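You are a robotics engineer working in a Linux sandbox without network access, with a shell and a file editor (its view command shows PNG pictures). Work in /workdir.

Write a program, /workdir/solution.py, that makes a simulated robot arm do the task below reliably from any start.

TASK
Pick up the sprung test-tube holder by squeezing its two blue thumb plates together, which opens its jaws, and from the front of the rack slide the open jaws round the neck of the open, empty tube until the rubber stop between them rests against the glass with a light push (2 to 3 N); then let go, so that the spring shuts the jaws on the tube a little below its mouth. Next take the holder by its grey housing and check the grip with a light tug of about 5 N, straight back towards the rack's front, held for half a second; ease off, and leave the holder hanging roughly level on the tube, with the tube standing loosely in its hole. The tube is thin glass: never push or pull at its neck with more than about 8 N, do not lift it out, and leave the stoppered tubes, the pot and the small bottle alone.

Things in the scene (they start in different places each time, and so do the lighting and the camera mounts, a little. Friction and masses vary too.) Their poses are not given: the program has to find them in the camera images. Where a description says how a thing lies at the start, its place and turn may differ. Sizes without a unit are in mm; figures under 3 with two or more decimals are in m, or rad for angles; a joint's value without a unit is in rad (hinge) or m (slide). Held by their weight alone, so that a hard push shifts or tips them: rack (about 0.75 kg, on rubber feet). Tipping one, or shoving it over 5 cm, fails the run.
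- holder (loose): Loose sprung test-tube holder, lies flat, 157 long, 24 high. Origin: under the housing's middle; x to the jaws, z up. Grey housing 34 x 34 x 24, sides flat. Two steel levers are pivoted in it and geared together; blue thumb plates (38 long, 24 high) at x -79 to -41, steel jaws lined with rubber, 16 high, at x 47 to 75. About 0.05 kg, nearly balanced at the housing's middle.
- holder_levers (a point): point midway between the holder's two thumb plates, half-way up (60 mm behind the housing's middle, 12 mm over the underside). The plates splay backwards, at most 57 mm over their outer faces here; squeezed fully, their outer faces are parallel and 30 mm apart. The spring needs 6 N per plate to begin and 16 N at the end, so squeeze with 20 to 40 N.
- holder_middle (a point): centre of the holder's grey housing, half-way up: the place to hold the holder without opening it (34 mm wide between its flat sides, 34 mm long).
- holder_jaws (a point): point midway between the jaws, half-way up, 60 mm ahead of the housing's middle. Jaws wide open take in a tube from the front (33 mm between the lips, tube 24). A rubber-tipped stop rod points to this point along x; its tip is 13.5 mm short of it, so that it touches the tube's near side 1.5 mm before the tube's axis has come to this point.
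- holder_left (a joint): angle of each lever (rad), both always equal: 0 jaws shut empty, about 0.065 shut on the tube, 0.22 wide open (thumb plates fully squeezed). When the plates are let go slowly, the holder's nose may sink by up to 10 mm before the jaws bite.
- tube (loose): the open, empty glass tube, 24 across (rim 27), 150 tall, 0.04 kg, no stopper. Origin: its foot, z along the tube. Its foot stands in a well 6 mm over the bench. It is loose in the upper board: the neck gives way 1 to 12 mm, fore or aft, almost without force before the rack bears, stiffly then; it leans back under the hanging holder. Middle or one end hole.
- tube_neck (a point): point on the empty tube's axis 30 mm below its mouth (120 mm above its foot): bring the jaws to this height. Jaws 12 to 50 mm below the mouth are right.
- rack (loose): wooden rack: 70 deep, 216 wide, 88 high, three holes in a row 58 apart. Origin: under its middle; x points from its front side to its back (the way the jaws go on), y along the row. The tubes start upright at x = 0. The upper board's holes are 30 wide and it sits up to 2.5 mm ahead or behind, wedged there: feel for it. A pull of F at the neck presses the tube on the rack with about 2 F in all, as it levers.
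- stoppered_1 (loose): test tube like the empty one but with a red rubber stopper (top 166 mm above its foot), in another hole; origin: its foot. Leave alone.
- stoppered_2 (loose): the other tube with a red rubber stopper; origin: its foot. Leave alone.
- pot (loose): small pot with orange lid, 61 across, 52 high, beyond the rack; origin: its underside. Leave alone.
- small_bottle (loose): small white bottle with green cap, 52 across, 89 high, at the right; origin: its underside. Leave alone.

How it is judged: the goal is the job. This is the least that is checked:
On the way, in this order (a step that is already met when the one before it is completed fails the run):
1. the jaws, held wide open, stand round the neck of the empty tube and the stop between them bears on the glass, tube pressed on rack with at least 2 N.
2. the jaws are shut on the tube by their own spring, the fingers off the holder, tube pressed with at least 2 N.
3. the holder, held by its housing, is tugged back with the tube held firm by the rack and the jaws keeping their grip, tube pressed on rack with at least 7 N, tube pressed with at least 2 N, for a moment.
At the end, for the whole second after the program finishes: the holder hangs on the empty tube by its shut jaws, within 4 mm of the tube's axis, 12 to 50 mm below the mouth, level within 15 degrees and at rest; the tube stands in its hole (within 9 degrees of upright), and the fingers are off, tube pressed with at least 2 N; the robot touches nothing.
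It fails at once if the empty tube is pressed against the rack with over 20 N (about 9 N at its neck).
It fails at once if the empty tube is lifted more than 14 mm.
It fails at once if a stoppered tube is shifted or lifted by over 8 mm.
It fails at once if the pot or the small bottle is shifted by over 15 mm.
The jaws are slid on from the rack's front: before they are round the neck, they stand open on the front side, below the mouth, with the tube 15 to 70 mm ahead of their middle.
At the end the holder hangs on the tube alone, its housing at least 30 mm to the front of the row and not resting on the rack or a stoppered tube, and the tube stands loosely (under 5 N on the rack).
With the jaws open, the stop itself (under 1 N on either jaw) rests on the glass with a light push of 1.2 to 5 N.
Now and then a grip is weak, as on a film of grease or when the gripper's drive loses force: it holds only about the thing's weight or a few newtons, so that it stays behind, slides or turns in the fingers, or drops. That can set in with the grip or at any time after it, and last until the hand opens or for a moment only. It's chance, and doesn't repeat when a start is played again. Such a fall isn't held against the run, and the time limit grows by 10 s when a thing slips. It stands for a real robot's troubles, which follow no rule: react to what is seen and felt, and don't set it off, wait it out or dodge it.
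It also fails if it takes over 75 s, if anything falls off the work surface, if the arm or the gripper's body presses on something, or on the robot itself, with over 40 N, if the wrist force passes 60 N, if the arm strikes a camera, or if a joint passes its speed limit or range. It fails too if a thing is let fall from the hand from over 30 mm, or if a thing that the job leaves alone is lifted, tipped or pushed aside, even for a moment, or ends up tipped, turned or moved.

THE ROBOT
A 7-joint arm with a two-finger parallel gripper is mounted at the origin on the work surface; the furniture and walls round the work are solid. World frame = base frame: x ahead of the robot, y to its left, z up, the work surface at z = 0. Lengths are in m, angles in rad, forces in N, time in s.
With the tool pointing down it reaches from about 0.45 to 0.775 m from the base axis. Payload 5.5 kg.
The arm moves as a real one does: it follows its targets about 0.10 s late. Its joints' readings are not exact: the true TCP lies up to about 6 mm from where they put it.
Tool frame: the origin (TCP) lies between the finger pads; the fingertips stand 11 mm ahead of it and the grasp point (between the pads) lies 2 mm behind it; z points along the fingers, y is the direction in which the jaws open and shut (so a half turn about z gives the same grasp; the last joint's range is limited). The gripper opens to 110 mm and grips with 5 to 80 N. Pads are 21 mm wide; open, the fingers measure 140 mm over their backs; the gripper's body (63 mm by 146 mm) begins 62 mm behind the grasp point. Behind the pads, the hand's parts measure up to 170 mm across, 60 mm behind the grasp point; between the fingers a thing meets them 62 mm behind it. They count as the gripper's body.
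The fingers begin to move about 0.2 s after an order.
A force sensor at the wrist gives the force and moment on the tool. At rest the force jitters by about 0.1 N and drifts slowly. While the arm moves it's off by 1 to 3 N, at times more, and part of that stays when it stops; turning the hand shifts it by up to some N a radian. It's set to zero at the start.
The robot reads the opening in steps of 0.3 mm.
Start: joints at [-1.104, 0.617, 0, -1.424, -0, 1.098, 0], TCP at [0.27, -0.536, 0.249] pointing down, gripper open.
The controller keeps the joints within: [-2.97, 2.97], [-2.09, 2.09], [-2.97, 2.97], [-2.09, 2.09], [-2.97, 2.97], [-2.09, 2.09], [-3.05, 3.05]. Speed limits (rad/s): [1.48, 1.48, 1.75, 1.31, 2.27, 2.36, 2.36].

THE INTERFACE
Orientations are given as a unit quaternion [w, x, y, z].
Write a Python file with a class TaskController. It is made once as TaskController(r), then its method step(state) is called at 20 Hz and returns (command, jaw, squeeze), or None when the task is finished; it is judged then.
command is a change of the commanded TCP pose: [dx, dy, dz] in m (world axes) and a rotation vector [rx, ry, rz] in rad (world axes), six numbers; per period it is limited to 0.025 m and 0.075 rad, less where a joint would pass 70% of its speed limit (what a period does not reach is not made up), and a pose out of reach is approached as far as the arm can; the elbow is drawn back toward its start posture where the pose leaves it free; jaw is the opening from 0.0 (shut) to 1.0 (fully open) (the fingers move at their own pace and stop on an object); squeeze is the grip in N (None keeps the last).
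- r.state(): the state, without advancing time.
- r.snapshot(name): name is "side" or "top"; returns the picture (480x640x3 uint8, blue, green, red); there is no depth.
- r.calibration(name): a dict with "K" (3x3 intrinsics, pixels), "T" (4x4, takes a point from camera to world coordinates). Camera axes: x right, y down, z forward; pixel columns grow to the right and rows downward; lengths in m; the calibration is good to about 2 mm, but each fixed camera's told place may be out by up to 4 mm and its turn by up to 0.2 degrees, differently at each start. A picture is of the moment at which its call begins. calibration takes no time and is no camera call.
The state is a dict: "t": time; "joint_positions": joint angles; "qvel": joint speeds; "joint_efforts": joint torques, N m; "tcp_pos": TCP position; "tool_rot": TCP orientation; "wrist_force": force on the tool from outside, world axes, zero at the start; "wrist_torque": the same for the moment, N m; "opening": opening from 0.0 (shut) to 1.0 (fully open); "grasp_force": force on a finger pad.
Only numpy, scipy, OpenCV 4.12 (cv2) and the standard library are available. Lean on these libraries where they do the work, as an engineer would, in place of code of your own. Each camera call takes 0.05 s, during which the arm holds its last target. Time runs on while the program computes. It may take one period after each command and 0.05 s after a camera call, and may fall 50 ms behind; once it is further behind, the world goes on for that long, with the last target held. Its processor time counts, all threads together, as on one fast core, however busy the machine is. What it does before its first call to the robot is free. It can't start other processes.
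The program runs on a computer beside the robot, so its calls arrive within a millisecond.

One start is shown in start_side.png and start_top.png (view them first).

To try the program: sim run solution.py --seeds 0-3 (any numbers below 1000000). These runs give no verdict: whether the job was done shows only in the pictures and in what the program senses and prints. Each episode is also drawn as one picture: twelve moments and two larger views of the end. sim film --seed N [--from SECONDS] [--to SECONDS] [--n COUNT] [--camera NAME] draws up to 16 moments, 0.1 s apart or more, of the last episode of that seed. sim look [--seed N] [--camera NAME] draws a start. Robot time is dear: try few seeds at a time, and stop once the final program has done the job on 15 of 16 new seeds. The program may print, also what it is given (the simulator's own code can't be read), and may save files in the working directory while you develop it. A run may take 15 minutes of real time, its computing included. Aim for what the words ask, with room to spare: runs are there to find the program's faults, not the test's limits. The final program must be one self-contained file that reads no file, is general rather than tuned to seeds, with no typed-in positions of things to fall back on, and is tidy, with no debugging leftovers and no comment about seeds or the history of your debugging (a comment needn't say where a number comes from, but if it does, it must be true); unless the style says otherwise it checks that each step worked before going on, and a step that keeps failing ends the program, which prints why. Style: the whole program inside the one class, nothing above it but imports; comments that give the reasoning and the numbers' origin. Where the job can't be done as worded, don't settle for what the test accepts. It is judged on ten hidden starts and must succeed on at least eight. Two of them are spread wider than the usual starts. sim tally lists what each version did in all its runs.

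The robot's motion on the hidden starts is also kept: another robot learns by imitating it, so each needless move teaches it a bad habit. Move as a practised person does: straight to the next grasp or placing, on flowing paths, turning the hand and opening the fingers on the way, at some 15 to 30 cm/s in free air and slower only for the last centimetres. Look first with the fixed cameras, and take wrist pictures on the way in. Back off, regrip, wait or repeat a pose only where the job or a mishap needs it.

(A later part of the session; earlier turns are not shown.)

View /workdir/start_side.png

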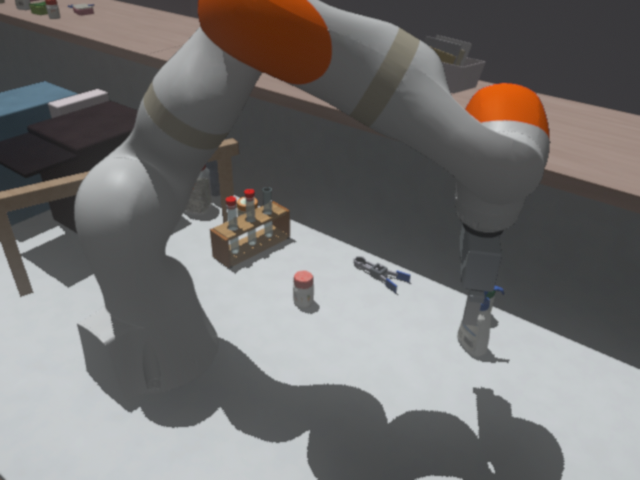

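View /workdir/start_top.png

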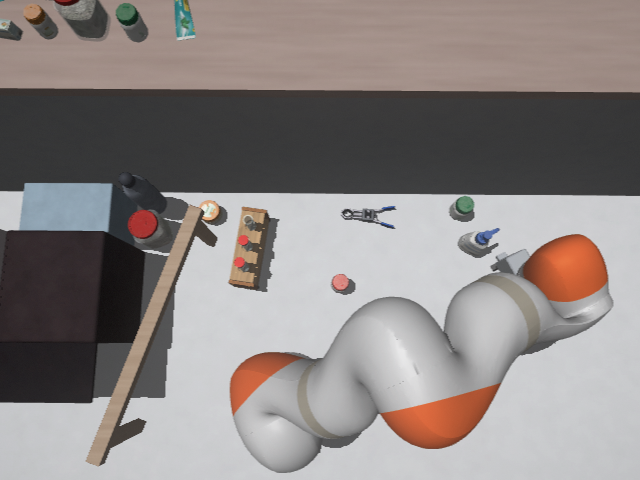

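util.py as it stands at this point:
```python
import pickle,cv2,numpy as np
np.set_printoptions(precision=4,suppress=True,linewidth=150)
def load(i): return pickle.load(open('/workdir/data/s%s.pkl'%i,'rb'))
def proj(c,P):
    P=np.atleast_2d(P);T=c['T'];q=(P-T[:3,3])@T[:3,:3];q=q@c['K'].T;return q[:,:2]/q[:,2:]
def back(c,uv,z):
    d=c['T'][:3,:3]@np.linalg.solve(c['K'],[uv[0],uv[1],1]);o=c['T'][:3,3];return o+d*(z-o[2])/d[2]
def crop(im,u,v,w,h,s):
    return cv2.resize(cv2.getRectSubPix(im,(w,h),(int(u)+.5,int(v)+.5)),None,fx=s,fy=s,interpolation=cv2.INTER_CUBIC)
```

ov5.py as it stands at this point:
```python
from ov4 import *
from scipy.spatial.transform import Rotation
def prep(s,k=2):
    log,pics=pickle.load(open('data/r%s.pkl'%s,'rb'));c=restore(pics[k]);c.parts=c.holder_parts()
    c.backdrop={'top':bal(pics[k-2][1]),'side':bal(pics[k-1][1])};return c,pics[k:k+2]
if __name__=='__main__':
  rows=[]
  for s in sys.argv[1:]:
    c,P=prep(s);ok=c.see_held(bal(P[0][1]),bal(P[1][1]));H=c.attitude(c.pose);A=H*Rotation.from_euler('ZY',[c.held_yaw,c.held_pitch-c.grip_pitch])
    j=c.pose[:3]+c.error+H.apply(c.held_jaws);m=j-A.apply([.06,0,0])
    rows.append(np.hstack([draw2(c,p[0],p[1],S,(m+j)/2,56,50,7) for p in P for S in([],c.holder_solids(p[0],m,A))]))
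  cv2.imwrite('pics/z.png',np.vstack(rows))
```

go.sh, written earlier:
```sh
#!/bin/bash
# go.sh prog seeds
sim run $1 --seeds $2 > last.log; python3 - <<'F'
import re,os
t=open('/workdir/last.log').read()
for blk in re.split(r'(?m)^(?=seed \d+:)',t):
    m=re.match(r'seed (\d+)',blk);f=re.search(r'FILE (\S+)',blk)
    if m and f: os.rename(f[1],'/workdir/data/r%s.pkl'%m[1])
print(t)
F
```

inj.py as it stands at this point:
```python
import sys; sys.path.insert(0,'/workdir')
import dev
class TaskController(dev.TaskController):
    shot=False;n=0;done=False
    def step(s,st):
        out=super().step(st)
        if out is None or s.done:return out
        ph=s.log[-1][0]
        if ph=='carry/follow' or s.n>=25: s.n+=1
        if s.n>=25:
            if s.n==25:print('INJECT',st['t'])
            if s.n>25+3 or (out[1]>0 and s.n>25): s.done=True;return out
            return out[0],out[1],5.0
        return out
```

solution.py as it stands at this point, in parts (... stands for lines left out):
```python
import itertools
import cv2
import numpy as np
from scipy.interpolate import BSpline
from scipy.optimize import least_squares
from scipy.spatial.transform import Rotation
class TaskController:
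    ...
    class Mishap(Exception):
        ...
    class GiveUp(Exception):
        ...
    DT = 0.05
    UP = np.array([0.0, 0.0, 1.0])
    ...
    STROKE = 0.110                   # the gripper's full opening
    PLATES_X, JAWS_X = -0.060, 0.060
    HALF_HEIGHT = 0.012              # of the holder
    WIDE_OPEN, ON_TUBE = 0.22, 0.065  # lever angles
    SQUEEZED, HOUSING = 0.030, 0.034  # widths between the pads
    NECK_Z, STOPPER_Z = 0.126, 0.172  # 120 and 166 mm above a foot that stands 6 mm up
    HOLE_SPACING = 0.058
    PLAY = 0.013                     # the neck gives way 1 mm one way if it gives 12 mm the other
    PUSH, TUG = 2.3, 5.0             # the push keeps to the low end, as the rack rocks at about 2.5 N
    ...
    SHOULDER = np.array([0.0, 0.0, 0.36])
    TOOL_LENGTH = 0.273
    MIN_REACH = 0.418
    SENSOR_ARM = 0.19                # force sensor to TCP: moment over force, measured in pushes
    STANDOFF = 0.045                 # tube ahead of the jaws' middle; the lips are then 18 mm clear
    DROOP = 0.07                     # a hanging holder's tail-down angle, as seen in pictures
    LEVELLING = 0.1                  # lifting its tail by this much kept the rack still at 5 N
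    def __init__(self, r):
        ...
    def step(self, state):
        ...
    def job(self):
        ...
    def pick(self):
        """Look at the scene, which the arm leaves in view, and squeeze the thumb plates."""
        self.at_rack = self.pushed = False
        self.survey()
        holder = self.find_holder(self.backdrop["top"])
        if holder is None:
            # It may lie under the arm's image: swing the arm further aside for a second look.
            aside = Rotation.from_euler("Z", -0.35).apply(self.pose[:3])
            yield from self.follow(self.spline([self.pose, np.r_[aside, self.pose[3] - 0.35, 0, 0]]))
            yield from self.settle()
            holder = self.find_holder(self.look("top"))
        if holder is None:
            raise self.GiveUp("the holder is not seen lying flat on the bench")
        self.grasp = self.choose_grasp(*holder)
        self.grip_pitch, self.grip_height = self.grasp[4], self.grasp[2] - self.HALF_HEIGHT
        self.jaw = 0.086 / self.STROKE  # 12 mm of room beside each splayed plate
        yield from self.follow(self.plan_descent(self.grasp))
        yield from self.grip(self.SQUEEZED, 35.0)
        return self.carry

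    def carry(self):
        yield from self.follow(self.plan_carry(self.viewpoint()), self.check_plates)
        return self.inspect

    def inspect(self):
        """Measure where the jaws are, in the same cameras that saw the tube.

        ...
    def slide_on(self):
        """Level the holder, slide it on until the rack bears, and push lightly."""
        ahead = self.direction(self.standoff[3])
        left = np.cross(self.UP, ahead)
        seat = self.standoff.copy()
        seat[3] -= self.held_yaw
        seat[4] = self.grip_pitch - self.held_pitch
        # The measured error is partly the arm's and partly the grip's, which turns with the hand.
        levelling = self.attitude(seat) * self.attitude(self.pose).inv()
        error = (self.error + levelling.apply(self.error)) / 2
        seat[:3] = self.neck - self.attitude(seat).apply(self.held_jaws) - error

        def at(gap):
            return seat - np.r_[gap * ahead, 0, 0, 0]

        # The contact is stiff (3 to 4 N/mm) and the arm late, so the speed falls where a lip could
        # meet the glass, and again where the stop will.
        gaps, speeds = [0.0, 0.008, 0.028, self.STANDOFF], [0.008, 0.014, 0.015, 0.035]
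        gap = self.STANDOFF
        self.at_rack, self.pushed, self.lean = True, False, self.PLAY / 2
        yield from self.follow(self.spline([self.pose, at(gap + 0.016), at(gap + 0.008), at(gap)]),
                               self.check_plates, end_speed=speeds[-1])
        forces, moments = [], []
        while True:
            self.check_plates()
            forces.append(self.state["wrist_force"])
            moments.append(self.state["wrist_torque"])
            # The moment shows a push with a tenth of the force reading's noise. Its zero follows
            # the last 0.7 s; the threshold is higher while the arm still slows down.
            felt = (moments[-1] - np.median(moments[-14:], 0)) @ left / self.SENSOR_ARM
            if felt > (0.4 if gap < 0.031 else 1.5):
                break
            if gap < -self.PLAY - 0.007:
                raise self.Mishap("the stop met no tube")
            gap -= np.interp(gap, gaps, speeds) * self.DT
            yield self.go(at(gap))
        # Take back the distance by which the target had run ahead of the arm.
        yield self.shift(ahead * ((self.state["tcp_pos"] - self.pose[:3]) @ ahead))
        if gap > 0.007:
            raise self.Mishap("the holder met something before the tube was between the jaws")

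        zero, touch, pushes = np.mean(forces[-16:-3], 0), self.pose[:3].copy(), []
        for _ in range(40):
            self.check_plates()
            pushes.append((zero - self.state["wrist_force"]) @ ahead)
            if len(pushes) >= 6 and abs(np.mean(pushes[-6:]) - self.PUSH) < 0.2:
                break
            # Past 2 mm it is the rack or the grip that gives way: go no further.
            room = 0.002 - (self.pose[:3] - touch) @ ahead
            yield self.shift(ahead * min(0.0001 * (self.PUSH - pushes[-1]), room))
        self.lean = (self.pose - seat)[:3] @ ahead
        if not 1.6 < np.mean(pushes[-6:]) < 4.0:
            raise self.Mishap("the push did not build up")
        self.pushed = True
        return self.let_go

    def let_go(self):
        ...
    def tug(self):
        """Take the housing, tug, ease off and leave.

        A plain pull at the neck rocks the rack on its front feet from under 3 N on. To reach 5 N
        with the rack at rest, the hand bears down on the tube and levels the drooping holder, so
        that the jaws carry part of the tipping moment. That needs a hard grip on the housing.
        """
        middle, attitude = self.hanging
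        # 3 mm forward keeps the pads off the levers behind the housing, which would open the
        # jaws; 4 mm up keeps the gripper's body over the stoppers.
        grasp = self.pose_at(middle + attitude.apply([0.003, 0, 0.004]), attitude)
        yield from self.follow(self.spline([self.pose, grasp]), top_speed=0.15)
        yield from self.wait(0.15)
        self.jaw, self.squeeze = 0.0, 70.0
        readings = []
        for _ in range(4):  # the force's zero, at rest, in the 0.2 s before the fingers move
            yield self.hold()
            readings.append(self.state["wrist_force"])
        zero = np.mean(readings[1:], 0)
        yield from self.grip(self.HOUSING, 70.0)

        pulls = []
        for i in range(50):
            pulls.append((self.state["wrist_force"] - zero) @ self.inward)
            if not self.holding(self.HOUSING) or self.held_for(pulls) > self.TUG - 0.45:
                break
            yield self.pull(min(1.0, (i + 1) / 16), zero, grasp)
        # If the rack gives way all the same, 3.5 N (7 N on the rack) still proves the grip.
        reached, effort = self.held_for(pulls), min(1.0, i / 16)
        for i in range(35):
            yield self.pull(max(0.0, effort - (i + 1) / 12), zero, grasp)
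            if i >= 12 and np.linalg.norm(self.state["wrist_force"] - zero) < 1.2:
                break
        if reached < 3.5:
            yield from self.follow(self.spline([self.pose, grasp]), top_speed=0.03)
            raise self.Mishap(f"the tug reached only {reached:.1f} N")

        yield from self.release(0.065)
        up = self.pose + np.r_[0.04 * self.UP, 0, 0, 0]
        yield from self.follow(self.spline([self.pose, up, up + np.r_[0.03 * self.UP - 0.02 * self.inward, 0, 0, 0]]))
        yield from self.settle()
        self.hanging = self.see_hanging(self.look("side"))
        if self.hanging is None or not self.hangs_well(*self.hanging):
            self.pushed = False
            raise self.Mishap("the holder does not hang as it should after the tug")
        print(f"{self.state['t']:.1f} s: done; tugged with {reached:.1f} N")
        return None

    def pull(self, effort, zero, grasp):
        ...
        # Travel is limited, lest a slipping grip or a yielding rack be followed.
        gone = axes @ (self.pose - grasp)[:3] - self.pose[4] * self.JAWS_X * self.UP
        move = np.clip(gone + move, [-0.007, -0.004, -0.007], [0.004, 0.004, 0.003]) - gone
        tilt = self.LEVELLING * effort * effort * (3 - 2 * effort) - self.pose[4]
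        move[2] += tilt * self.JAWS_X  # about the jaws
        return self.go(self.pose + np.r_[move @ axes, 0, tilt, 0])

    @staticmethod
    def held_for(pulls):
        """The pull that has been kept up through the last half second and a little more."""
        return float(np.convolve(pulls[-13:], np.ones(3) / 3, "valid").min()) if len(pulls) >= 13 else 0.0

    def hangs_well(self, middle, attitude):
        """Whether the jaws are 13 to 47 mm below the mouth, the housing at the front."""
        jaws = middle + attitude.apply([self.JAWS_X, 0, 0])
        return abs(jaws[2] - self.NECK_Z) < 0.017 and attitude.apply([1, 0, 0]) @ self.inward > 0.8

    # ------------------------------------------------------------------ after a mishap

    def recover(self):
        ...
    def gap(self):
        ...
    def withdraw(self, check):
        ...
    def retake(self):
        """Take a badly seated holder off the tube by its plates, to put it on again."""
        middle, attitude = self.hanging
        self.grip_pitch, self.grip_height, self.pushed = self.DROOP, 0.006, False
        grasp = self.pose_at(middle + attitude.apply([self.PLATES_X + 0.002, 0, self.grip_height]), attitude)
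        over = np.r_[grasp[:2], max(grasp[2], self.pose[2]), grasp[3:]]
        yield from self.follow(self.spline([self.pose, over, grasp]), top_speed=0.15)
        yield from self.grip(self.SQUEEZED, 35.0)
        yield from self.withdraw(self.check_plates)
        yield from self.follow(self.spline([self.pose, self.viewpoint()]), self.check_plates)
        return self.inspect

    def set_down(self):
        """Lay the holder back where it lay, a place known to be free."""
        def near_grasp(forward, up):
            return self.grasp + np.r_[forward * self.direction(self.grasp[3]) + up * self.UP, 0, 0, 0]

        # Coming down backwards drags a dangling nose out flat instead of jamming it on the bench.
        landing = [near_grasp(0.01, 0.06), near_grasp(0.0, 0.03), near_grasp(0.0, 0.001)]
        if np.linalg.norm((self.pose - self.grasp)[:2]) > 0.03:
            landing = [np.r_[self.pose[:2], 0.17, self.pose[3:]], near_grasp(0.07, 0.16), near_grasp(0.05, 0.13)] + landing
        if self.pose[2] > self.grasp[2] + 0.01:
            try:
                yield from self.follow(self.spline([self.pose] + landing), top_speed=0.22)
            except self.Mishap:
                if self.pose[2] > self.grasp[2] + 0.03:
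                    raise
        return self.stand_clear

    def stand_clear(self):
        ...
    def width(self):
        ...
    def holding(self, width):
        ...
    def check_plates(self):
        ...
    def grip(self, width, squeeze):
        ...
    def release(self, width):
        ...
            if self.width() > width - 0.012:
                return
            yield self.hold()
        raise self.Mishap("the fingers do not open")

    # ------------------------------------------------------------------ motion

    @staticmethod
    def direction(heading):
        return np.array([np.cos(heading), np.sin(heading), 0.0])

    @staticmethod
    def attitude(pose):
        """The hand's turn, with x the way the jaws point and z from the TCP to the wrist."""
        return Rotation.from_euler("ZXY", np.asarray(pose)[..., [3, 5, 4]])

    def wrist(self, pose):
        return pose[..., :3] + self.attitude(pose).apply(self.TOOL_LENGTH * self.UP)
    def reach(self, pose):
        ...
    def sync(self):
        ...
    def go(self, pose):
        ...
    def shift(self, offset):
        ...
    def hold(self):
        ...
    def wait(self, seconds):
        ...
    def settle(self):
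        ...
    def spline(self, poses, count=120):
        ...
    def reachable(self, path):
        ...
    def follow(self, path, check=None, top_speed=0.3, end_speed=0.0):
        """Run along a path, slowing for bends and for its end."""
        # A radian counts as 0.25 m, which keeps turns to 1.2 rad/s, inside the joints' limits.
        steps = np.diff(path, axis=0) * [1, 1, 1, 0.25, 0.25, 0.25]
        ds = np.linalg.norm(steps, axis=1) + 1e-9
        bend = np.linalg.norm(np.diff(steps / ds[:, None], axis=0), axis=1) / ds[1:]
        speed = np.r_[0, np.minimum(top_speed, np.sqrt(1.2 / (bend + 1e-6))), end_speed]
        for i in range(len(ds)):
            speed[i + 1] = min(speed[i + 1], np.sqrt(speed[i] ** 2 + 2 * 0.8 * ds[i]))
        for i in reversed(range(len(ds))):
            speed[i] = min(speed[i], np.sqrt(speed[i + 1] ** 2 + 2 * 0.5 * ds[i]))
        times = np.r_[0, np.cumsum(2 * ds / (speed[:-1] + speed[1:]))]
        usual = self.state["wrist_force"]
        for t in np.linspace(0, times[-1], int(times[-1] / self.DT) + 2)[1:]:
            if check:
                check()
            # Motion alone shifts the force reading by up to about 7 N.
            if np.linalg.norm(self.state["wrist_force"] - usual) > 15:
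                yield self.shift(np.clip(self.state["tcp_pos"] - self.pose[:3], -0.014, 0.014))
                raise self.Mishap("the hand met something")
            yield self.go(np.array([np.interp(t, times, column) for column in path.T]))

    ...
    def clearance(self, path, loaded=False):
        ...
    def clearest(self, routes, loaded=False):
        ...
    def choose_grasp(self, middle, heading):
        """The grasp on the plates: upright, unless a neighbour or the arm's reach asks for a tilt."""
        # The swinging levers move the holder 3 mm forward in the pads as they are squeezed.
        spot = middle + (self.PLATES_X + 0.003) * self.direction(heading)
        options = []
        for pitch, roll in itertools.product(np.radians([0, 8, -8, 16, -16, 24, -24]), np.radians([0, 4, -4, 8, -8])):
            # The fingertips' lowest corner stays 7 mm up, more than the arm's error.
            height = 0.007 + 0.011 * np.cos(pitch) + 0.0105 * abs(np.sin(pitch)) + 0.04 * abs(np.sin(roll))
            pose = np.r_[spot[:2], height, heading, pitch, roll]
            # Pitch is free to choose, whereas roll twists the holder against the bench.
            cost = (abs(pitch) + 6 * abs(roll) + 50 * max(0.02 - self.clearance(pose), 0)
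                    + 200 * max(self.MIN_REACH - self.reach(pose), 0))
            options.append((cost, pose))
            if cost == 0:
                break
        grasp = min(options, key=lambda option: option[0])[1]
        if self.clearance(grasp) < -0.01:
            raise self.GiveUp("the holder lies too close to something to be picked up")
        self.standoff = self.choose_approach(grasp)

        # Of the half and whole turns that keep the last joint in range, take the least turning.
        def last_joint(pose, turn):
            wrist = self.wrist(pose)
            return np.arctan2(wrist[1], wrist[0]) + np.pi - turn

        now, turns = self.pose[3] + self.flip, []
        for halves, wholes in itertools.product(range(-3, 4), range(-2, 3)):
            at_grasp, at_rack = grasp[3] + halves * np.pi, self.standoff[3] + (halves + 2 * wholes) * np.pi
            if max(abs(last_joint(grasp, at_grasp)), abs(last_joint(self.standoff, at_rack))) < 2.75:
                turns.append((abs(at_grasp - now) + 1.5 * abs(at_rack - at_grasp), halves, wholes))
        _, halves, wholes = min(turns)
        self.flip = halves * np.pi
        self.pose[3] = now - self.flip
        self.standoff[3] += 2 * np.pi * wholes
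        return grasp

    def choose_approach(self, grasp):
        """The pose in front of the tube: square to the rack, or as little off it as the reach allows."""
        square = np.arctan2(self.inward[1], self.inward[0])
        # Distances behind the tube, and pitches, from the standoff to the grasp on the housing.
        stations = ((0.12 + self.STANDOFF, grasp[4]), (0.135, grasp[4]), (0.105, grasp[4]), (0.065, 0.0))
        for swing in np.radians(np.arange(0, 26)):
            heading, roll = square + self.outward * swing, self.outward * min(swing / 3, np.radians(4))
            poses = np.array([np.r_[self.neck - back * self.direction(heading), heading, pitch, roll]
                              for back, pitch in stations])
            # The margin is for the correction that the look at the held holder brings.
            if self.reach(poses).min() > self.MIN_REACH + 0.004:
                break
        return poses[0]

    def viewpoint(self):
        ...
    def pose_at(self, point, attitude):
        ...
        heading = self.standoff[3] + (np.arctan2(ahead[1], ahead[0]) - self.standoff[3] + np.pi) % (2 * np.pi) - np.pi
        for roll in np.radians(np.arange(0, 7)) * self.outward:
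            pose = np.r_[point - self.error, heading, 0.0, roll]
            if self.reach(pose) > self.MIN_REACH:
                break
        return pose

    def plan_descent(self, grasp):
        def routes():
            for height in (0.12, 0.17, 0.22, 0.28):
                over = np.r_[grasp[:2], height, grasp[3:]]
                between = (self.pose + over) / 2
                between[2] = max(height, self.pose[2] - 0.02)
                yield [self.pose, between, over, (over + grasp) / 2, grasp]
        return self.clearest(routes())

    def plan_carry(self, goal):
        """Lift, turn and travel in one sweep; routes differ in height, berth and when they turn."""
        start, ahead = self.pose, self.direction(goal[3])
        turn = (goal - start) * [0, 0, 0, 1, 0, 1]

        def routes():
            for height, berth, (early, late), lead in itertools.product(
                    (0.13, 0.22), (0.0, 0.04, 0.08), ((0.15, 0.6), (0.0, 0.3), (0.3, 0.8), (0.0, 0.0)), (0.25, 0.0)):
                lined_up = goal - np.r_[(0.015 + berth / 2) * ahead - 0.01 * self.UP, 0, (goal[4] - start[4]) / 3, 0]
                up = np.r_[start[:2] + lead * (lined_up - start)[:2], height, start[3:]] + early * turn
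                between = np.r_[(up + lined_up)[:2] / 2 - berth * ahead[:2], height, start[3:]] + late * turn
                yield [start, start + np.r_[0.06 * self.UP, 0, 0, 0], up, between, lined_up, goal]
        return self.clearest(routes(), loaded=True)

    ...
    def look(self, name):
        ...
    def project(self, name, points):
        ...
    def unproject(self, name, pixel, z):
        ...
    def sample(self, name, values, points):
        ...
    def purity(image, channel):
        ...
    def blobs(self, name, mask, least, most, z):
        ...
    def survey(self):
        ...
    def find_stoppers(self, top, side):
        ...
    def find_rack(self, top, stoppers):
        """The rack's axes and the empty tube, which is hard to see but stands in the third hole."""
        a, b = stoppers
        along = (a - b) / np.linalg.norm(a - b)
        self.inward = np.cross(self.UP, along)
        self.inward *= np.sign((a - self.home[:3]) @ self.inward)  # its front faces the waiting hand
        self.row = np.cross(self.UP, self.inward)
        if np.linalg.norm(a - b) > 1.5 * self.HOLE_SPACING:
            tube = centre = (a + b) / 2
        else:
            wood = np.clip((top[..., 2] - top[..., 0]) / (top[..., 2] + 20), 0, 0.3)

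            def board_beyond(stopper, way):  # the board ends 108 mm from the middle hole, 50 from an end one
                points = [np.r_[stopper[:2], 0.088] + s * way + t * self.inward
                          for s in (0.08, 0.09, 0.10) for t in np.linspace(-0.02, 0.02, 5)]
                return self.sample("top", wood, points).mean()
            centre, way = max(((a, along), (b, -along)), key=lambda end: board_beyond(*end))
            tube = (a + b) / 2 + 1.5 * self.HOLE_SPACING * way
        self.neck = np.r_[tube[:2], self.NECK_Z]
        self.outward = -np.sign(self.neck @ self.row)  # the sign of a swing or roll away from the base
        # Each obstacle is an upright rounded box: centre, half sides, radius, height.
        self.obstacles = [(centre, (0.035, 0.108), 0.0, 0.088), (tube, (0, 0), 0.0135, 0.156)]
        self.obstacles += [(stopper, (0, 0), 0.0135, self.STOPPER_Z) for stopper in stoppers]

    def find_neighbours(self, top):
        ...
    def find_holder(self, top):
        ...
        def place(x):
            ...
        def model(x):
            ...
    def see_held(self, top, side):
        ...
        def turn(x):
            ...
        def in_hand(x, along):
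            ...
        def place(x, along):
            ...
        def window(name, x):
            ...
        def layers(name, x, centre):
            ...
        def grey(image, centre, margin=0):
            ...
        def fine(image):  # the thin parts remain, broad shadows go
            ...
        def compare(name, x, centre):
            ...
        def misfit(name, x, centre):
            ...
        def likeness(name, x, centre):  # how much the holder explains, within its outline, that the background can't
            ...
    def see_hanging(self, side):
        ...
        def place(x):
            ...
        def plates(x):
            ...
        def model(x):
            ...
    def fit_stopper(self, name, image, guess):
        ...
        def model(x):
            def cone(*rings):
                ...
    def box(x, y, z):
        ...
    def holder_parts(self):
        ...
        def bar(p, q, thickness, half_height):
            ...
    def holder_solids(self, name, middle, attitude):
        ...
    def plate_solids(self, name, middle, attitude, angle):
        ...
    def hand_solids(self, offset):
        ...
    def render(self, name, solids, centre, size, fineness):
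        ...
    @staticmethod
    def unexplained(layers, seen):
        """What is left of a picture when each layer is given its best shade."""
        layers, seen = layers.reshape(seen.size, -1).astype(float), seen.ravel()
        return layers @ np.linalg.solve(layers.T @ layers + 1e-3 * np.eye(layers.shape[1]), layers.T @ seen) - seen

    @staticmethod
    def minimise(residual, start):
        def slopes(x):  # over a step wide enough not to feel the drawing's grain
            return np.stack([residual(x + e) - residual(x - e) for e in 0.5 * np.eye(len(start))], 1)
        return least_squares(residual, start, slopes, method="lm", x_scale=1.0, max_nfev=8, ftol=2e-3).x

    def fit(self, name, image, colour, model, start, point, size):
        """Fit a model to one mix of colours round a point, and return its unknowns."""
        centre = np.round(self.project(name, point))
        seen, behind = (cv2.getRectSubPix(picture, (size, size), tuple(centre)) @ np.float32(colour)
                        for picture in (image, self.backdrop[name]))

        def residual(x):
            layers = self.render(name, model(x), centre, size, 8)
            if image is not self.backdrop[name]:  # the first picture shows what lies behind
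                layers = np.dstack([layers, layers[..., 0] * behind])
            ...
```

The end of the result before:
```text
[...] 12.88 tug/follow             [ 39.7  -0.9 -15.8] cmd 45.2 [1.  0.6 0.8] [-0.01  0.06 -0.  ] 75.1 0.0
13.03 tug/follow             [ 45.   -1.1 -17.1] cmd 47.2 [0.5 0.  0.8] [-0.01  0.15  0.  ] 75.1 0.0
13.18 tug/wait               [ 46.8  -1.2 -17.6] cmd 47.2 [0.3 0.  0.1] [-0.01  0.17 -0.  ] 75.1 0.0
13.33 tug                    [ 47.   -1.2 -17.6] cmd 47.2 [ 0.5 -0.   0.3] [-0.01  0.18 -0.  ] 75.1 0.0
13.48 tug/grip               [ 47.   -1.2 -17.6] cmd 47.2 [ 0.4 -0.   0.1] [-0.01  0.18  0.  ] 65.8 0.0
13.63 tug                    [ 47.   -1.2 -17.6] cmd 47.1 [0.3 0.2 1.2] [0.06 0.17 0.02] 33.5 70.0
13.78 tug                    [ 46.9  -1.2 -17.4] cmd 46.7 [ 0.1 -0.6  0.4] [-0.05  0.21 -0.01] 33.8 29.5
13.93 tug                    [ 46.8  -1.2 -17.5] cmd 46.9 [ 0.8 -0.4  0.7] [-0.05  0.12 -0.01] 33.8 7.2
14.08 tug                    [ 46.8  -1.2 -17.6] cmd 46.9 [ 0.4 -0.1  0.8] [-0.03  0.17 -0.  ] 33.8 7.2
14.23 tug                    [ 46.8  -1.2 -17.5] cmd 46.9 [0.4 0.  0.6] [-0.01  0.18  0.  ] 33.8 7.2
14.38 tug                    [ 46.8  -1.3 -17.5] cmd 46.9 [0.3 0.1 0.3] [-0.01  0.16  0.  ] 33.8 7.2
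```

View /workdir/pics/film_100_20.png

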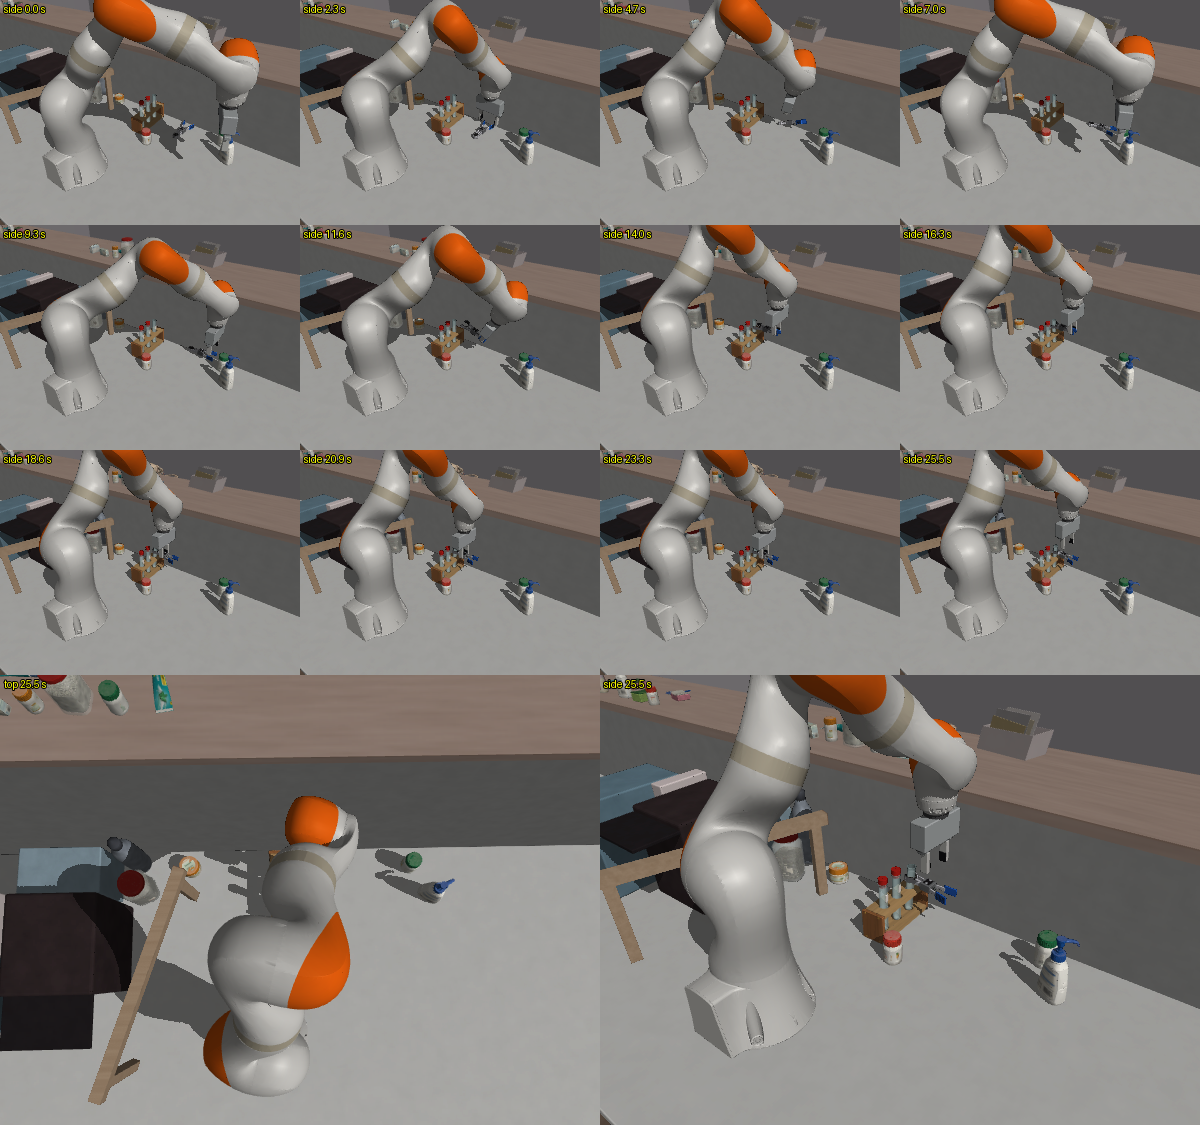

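```bash
cd /workdir; cat > st.py <<'E'
from util import *
import sys,solution
from scipy.spatial.transform import Rotation as Rot
LIM=np.array([1.48,1.48,1.75,1.31,2.27,2.36,2.36])
for s in sys.argv[1:]:
    log,pics=pickle.load(open('data/r%s.pkl'%s,'rb'));c=pics[-1][3];o='%s:'%s
    sat={}
    for l in log:
        v=abs(l[1]['qvel'])/LIM
        if v.max()>.66: sat[l[0]]=int(v.argmax())+1
    S=[l for l in log if l[0]=='slide_on']
    if S:
        l=S[-1];h=l[2][3];a=np.array([np.cos(h),np.sin(h),0]);lf=np.cross([0,0,1],a)
        R=solution.TaskController.attitude(l[2])*Rot.from_euler('ZX',[c['flip'],np.pi]);dr=np.degrees((Rot.from_quat(l[1]['tool_rot'],scalar_first=True)*R.inv()).magnitude())
        M=np.array([k[1]['wrist_torque'] for k in S[-70:]]);z=np.median(M[:30],0);P=(M-z)@lf/.19
        o+=' off %.1fmm %.2fdeg push peak %.1f end %.1f side %.1f'%(1e3*np.linalg.norm(l[1]['tcp_pos']-l[2][:3]),dr,P.max(),P[-3:].mean(),((M-z)@a/.19)[-3:].mean())
    G=[l for l in log if l[0]=='pick/grip'][-1];o+=' graspoff %.1f'%(1e3*np.linalg.norm(G[1]['tcp_pos']-G[2][:3]))
    o+=' q4 %.3f q7 %.2f'%(min(l[1]['joint_positions'][3] for l in log),max(abs(l[1]['joint_positions'][6]) for l in log))
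    for ph in('pick/follow','carry/follow'):
        L=[l[1] for l in log if l[0]==ph];v=[np.linalg.norm(b['tcp_pos']-a['tcp_pos'])/(b['t']-a['t']) for a,b in zip(L,L[1:])];o+=' %s %.1fs v %.2f/%.2f'%(ph[:5],len(L)*.05,np.mean(v),np.max(v))
    print(o,sat)
E
python3 st.py 5 6 7 8 9 10 11 12 14 18 20 29 35 39 41 53 57
```

```text
5: off 0.9mm 0.68deg push peak 2.3 end 2.3 side 0.0 graspoff 0.0 q4 -2.021 q7 1.81 pick/ 2.1s v 0.16/0.25 carry 2.4s v 0.17/0.26 {'slide_on/follow': 1}
6: off 0.1mm 0.02deg push peak 2.5 end 2.4 side 0.1 graspoff 0.0 q4 -1.984 q7 1.87 pick/ 3.1s v 0.17/0.23 carry 3.1s v 0.07/0.22 {'slide_on/follow': 1}
7: off 0.1mm 0.02deg push peak 2.4 end 2.4 side -0.0 graspoff 0.0 q4 -2.065 q7 1.83 pick/ 2.4s v 0.23/0.29 carry 1.6s v 0.11/0.25 {'slide_on/follow': 1}
8: off 0.2mm 0.01deg push peak 2.4 end 2.4 side -0.0 graspoff 0.0 q4 -1.826 q7 2.09 pick/ 2.2s v 0.16/0.25 carry 2.4s v 0.14/0.25 {}
9: off 0.2mm 0.01deg push peak 2.4 end 2.3 side 0.2 graspoff 0.0 q4 -1.894 q7 2.11 pick/ 2.7s v 0.19/0.25 carry 2.0s v 0.11/0.25 {}
10: off 0.1mm 0.01deg push peak 2.5 end 2.5 side 0.2 graspoff 0.0 q4 -2.065 q7 1.90 pick/ 2.1s v 0.21/0.28 carry 2.5s v 0.08/0.23 {}
11: off 2.6mm 2.46deg push peak 2.4 end 2.4 side -0.1 graspoff 0.0 q4 -2.083 q7 1.94 pick/ 2.0s v 0.22/0.29 carry 2.2s v 0.18/0.27 {'slide_on/follow': 1}
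12: off 0.4mm 0.28deg push peak 2.4 end 2.4 side 0.0 graspoff 0.0 q4 -2.066 q7 1.98 pick/ 2.3s v 0.16/0.25 carry 2.8s v 0.13/0.24 {'slide_on/follow': 1, 'retake/follow': 1}
14: off 0.7mm 0.64deg push peak 2.4 end 2.4 side -0.2 graspoff 0.0 q4 -1.950 q7 1.47 pick/ 5.0s v 0.22/0.29 carry 3.0s v 0.12/0.27 {'slide_on/follow': 1}
18: off 0.2mm 0.13deg push peak 2.5 end 2.5 side -0.4 graspoff 0.0 q4 -2.075 q7 1.84 pick/ 2.2s v 0.21/0.27 carry 2.1s v 0.13/0.25 {'slide_on/follow': 1}
20: off 0.2mm 0.01deg push peak 2.4 end 2.0 side -0.1 graspoff 0.0 q4 -1.790 q7 1.51 pick/ 4.5s v 0.21/0.29 carry 3.1s v 0.12/0.28 {}
29: off 0.1mm 0.01deg push peak 2.3 end 2.2 side 0.0 graspoff 0.0 q4 -2.069 q7 1.68 pick/ 2.8s v 0.24/0.30 carry 3.2s v 0.06/0.21 {'slide_on/follow': 1}
35: off 1.4mm 1.77deg push peak 2.3 end 2.3 side -0.1 graspoff 0.0 q4 -1.897 q7 1.85 pick/ 1.9s v 0.20/0.29 carry 2.4s v 0.19/0.29 {'carry/follow': 1, 'slide_on/follow': 1}
39: off 2.7mm 3.39deg push peak 2.2 end 2.2 side 0.1 graspoff 0.0 q4 -1.940 q7 1.74 pick/ 2.3s v 0.20/0.26 carry 3.9s v 0.07/0.20 {'slide_on/follow': 1}
41: off 1.1mm 1.11deg push peak 2.4 end 2.4 side -0.1 graspoff 0.0 q4 -2.056 q7 1.41 pick/ 6.1s v 0.17/0.23 carry 2.8s v 0.06/0.22 {'slide_on/follow': 1}
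53: off 0.1mm 0.02deg push peak 2.4 end 2.3 side 0.1 graspoff 0.0 q4 -1.829 q7 2.16 pick/ 2.6s v 0.24/0.29 carry 3.6s v 0.05/0.20 {}
57: off 4.8mm 6.28deg push peak 2.3 end 2.3 side -0.3 graspoff 0.0 q4 -1.951 q7 2.04 pick/ 2.1s v 0.21/0.27 carry 2.4s v 0.12/0.25 {'carry/follow': 1, 'slide_on/follow': 1}
```

```bash
cd /workdir; python3 - <<'E'
s=open('solution.py').read()
def rep(a,b):
    global s
    assert s.count(a)==1,(s.count(a),a)
    s=s.replace(a,b)
rep('''        # A radian counts as 0.25 m, which keeps turns to 1.2 rad/s, inside the joints' limits.
        steps = np.diff(path, axis=0) * [1, 1, 1, 0.25, 0.25, 0.25]''','''        # A radian of turn counts as 0.25 m and one of tilt, which swings the whole arm, as 0.5 m.
        # That keeps the joints under the speed at which commands are clipped.
        steps = np.diff(path, axis=0) * [1, 1, 1, 0.25, 0.5, 0.5]''')
rep('''        ahead = self.direction(self.standoff[3])
        left = np.cross(self.UP, ahead)
        seat = self.standoff.copy()
        seat[3] -= self.held_yaw
        seat[4] = self.grip_pitch - self.held_pitch
''','''        self.standoff = self.choose_approach(self.neck - self.error, self.grip_pitch - self.held_pitch, self.pose[3])
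        ahead = self.direction(self.standoff[3])
        left = np.cross(self.UP, ahead)
        seat = self.standoff - [0, 0, 0, self.held_yaw, 0, 0]
''')
rep('''            gap -= np.interp(gap, gaps, speeds) * self.DT
''','''            if len(forces) == 7:  # the levelling is over: make up for any command that was clipped
                lead = (self.sent_pos - self.state["tcp_pos"]) @ ahead
                self.sync()
                self.sent_pos += lead * ahead
            gap -= np.interp(gap, gaps, speeds) * self.DT
''')
rep("self.standoff = self.choose_approach(grasp)","self.standoff = self.choose_approach(self.neck, grasp[4], grasp[3])")
a=s.index("    def choose_approach");b=s.index("    def plan_descent")
s=s[:a]+'''    def choose_approach(self, neck, pitch, near):
        """The pose in front of the tube: square to the rack, or as little off it as the reach allows."""
        square = self.heading_of(self.inward, near)
        # Distances behind the tube, and pitches, from the standoff to the grasp on the housing.
        stations = ((0.12 + self.STANDOFF, pitch), (0.135, pitch), (0.105, pitch), (0.065, 0.0))
        for swing in np.radians(np.arange(0, 26)):
            heading, roll = square + self.outward * swing, self.outward * min(swing / 3, np.radians(4))
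            poses = np.array([np.r_[neck - back * self.direction(heading), heading, tilt, roll]
                              for back, tilt in stations])
            if self.reach(poses).min() > self.MIN_REACH + 0.001:
                break
        return poses[0]

    def viewpoint(self):
        """Where the carry ends: nose up, which draws the wrist out of the top camera's line to the jaws."""
        pose = self.standoff - np.r_[0.02 * self.direction(self.standoff[3]) + 0.02 * self.UP, 0, 0, 0]
        pose[4] = -np.radians(28)
        # A clockwise turn swings the elbow over the jaws; leaning the wrist inwards draws it back.
        for lean in np.linspace(np.clip((self.pose[3] - pose[3]) / 2, 0.0, np.radians(15)), 0.0, 6):
            pose[5] = self.standoff[5] - self.outward * lean
            if self.reach(pose) > self.MIN_REACH:
                break
        return self.reachable(pose[None])[0]

    def pose_at(self, point, attitude):
        """The hand pose at a point seen on the hanging holder, rolled only if the reach demands it."""
        heading = self.heading_of(attitude.apply([1, 0, 0]), self.pose[3])
        for roll in np.radians(np.arange(0, 7)) * self.outward:
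            pose = np.r_[point - self.error, heading, 0.0, roll]
            if self.reach(pose) > self.MIN_REACH:
                break
        return pose

'''+s[b:]
rep('''    @staticmethod
    def attitude(pose):''','''    @staticmethod
    def heading_of(direction, near):
        return np.unwrap([near, np.arctan2(direction[1], direction[0])])[1]

    @staticmethod
    def attitude(pose):''')
rep('''            yield from self.follow(self.spline([self.pose, grasp]), top_speed=0.03)
''','')
rep('''        yield from self.grip(self.SQUEEZED, 35.0)
        return self.carry
''','''        try:
            yield from self.grip(self.SQUEEZED, 35.0)
        except self.Mishap as what:
            if self.width() < self.SQUEEZED:
                raise
            print(f"{self.state['t']:.1f} s: pick: {what}")  # the holder is still between the fingers
            yield from self.release(0.086)
            yield from self.grip(self.SQUEEZED, 35.0)
        return self.carry
''')
rep('''        # Coming down backwards''','''        def check():
            if self.width() < 0.015:
                raise self.Mishap("the holder has dropped")

        # Coming down backwards''')
rep('''                yield from self.follow(self.spline([self.pose] + landing), top_speed=0.22)
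            except self.Mishap:
''','''                yield from self.follow(self.spline([self.pose] + landing), check, top_speed=0.22)
            except self.Mishap:  # meeting the bench a little early is no harm
''')
rep('''        turn = (goal - start) * [0, 0, 0, 1, 0, 1]
''','''        turn = (goal - start) * [0, 0, 0, 1, 0, 1]
        # A dropped holder may have its nose in the rack, and is then drawn out before it is lifted.
        nose = (start[:3] + 0.14 * self.direction(start[3]) - self.obstacles[0][0]) @ np.c_[self.inward, self.row]
        drawn = start - np.r_[0.05 * self.direction(start[3]) - 0.01 * self.UP, 0, 0, 0]
        lead_in = [start, drawn] if np.all(np.abs(nose) < (0.04, 0.11)) else [start]
        start = lead_in[-1]
''')
rep("yield [start, start + np.r_[0.06 * self.UP, 0, 0, 0], up, between, lined_up, goal]","yield lead_in + [start + np.r_[0.06 * self.UP, 0, 0, 0], up, between, lined_up, goal]")
rep("Each obstacle is an upright rounded box: centre, half sides, radius, height.","Each obstacle is an upright rounded box: centre, half sides, radius, height. The rack is first.")
open('solution.py','w').write(s)
d=open('dev.py').read().replace("shot=True","shot=False");open('dev.py','w').write(d)
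E
for s in 57-57 100-106; do ./go.sh dev.py $s | grep -v -e FILE -e drawn -e '^$' -e printed -e ' run$'; done; python3 st.py 57 100 101 102 103 104 105 106
```

```text
seed 57: ran (20.86 s, 0.21 s of it while the program computed)
  peaks (forces smoothed over 0.04 s; joint_speed as a share of its limit): {'wrist_N': 6.54, 'joint_speed': 0.69}
    held True err [4.173 9.809] yaw/pitch [ 7. -2.]
    hang dz 0.2 yaw -9.7 blue 168 lean 3.0
    hang dz -3.7 yaw -6.6 blue 158 lean 3.0
    19.5 s: done; tugged with 4.5 N
seed 100: ran (16.95 s, 0.15 s of it while the program computed)
  peaks (forces smoothed over 0.04 s; joint_speed as a share of its limit): {'wrist_N': 6.6, 'joint_speed': 0.54}
    held True err [ 0.986 -2.387] yaw/pitch [1.  0.1]
    hang dz 2.1 yaw -3.2 blue 149 lean 5.3
    hang dz 3.6 yaw -6.1 blue 151 lean 5.3
    15.6 s: done; tugged with 4.6 N
seed 101: ran (17.47 s, 0.17 s of it while the program computed)
  peaks (forces smoothed over 0.04 s; joint_speed as a share of its limit): {'wrist_N': 6.77, 'joint_speed': 0.36}
    held True err [4.858 0.07 ] yaw/pitch [4.7 0.8]
    hang dz 2.3 yaw 0.1 blue 272 lean 4.4
    hang dz -2.1 yaw -0.8 blue 294 lean 4.4
    16.1 s: done; tugged with 4.3 N
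seed 102: ran (17.27 s, 0.07 s of it while the program computed)
  peaks (forces smoothed over 0.04 s; joint_speed as a share of its limit): {'wrist_N': 6.68, 'joint_speed': 0.44}
    held True err [ 6.442 -4.002] yaw/pitch [-3.4  0.8]
    hang dz -0.5 yaw 4.3 blue 174 lean 3.2
    hang dz 1.5 yaw 1.9 blue 164 lean 3.2
    15.9 s: done; tugged with 4.6 N
seed 103: ran (52.72 s, 0.47 s of it while the program computed)
  peaks (forces smoothed over 0.04 s; joint_speed as a share of its limit): {'wrist_N': 2.44, 'joint_speed': 0.48}
    held False err [ 4.805 11.135] yaw/pitch [0.9 9.4]
    6.4 s: inspect: the holder has turned in the fingers
    held False err [ 5.633 11.364] yaw/pitch [1.6 9.2]
    21.1 s: inspect: the holder has turned in the fingers
    held False err [ 6.168 13.345] yaw/pitch [4.  7.8]
    36.0 s: inspect: the holder has turned in the fingers
    held False err [ 1.488 16.212] yaw/pitch [-3.9 -2.8]
    51.1 s: inspect: the holder has turned in the fingers
    51.1 s: giving up: inspect keeps failing
seed 104: ran (16.98 s, 0.13 s of it while the program computed)
  peaks (forces smoothed over 0.04 s; joint_speed as a share of its limit): {'wrist_N': 6.9, 'joint_speed': 0.51}
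    held True err [0.662 1.827] yaw/pitch [-1.4  0.6]
    hang dz 2.4 yaw -3.4 blue 185 lean 4.1
    hang dz 3.5 yaw -6.5 blue 180 lean 4.1
    15.6 s: done; tugged with 4.6 N
seed 105: ran (17.01 s, 0.16 s of it while the program computed)
  peaks (forces smoothed over 0.04 s; joint_speed as a share of its limit): {'wrist_N': 6.23, 'joint_speed': 0.58}
    held True err [4.22  7.333] yaw/pitch [ 8.  -0.3]
    hang dz 3.6 yaw -1.9 blue 159 lean 4.2
    hang dz 5.3 yaw -2.5 blue 180 lean 4.2
    15.7 s: done; tugged with 4.6 N
seed 106: ran (16.55 s)
  peaks (forces smoothed over 0.04 s; joint_speed as a share of its limit): {'wrist_N': 6.5, 'joint_speed': 0.43}
    held True err [ 0. -0.] yaw/pitch [0. 0.]
    hang dz 1.4 yaw -1.9 blue 180 lean 5.4
    hang dz 1.4 yaw -3.0 blue 181 lean 5.4
    15.2 s: done; tugged with 4.8 N
57: off 0.1mm 0.02deg push peak 2.3 end 2.3 side -0.3 graspoff 0.0 q4 -2.048 q7 2.11 pick/ 2.3s v 0.19/0.26 carry 3.1s v 0.10/0.25 {'carry/follow': 1}
100: off 0.2mm 0.02deg push peak 2.2 end 2.2 side 0.0 graspoff 0.0 q4 -2.070 q7 2.08 pick/ 2.3s v 0.22/0.28 carry 1.9s v 0.10/0.26 {}
101: off 0.2mm 0.02deg push peak 2.5 end 2.4 side -0.2 graspoff 0.0 q4 -1.764 q7 1.40 pick/ 2.0s v 0.21/0.28 carry 1.9s v 0.11/0.27 {}
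102: off 0.1mm 0.01deg push peak 2.5 end 2.4 side 0.3 graspoff 0.0 q4 -2.068 q7 1.93 pick/ 2.0s v 0.19/0.27 carry 2.7s v 0.10/0.24 {}
103: graspoff 0.0 q4 -1.911 q7 1.99 pick/ 8.8s v 0.23/0.30 carry 14.5s v 0.07/0.21 {}
104: off 0.2mm 0.02deg push peak 2.4 end 2.4 side 0.1 graspoff 0.0 q4 -2.014 q7 1.76 pick/ 2.2s v 0.19/0.26 carry 2.5s v 0.11/0.25 {}
105: off 0.1mm 0.01deg push peak 2.5 end 2.4 side -0.2 graspoff 0.0 q4 -2.078 q7 1.84 pick/ 2.4s v 0.23/0.29 carry 2.2s v 0.12/0.26 {}
106: off 0.2mm 0.02deg push peak 2.4 end 2.2 side 0.0 graspoff 0.0 q4 -2.022 q7 1.64 pick/ 2.1s v 0.18/0.26 carry 2.1s v 0.14/0.28 {}
```

```bash
cd /workdir; python3 - <<'E'
s=open('solution.py').read()
a=s.index("    def minimise(");b=s.index("    def fit(")
s=s[:a]+'''    def minimise(residual, start):
        def moved(change):
            return residual(start + change)

        def slopes(change):  # over a step wide enough not to feel the drawing's grain
            return np.stack([moved(change + e) - moved(change - e) for e in 0.5 * np.eye(len(start))], 1)
        return start + least_squares(moved, np.zeros(len(start)), slopes, method="lm", x_scale=1.0,
                                     max_nfev=8, ftol=2e-3).x

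'''+s[b:]
open('solution.py','w').write(s)
E
python3 ov5.py 103 106 105 57
```

View /workdir/pics/z.png

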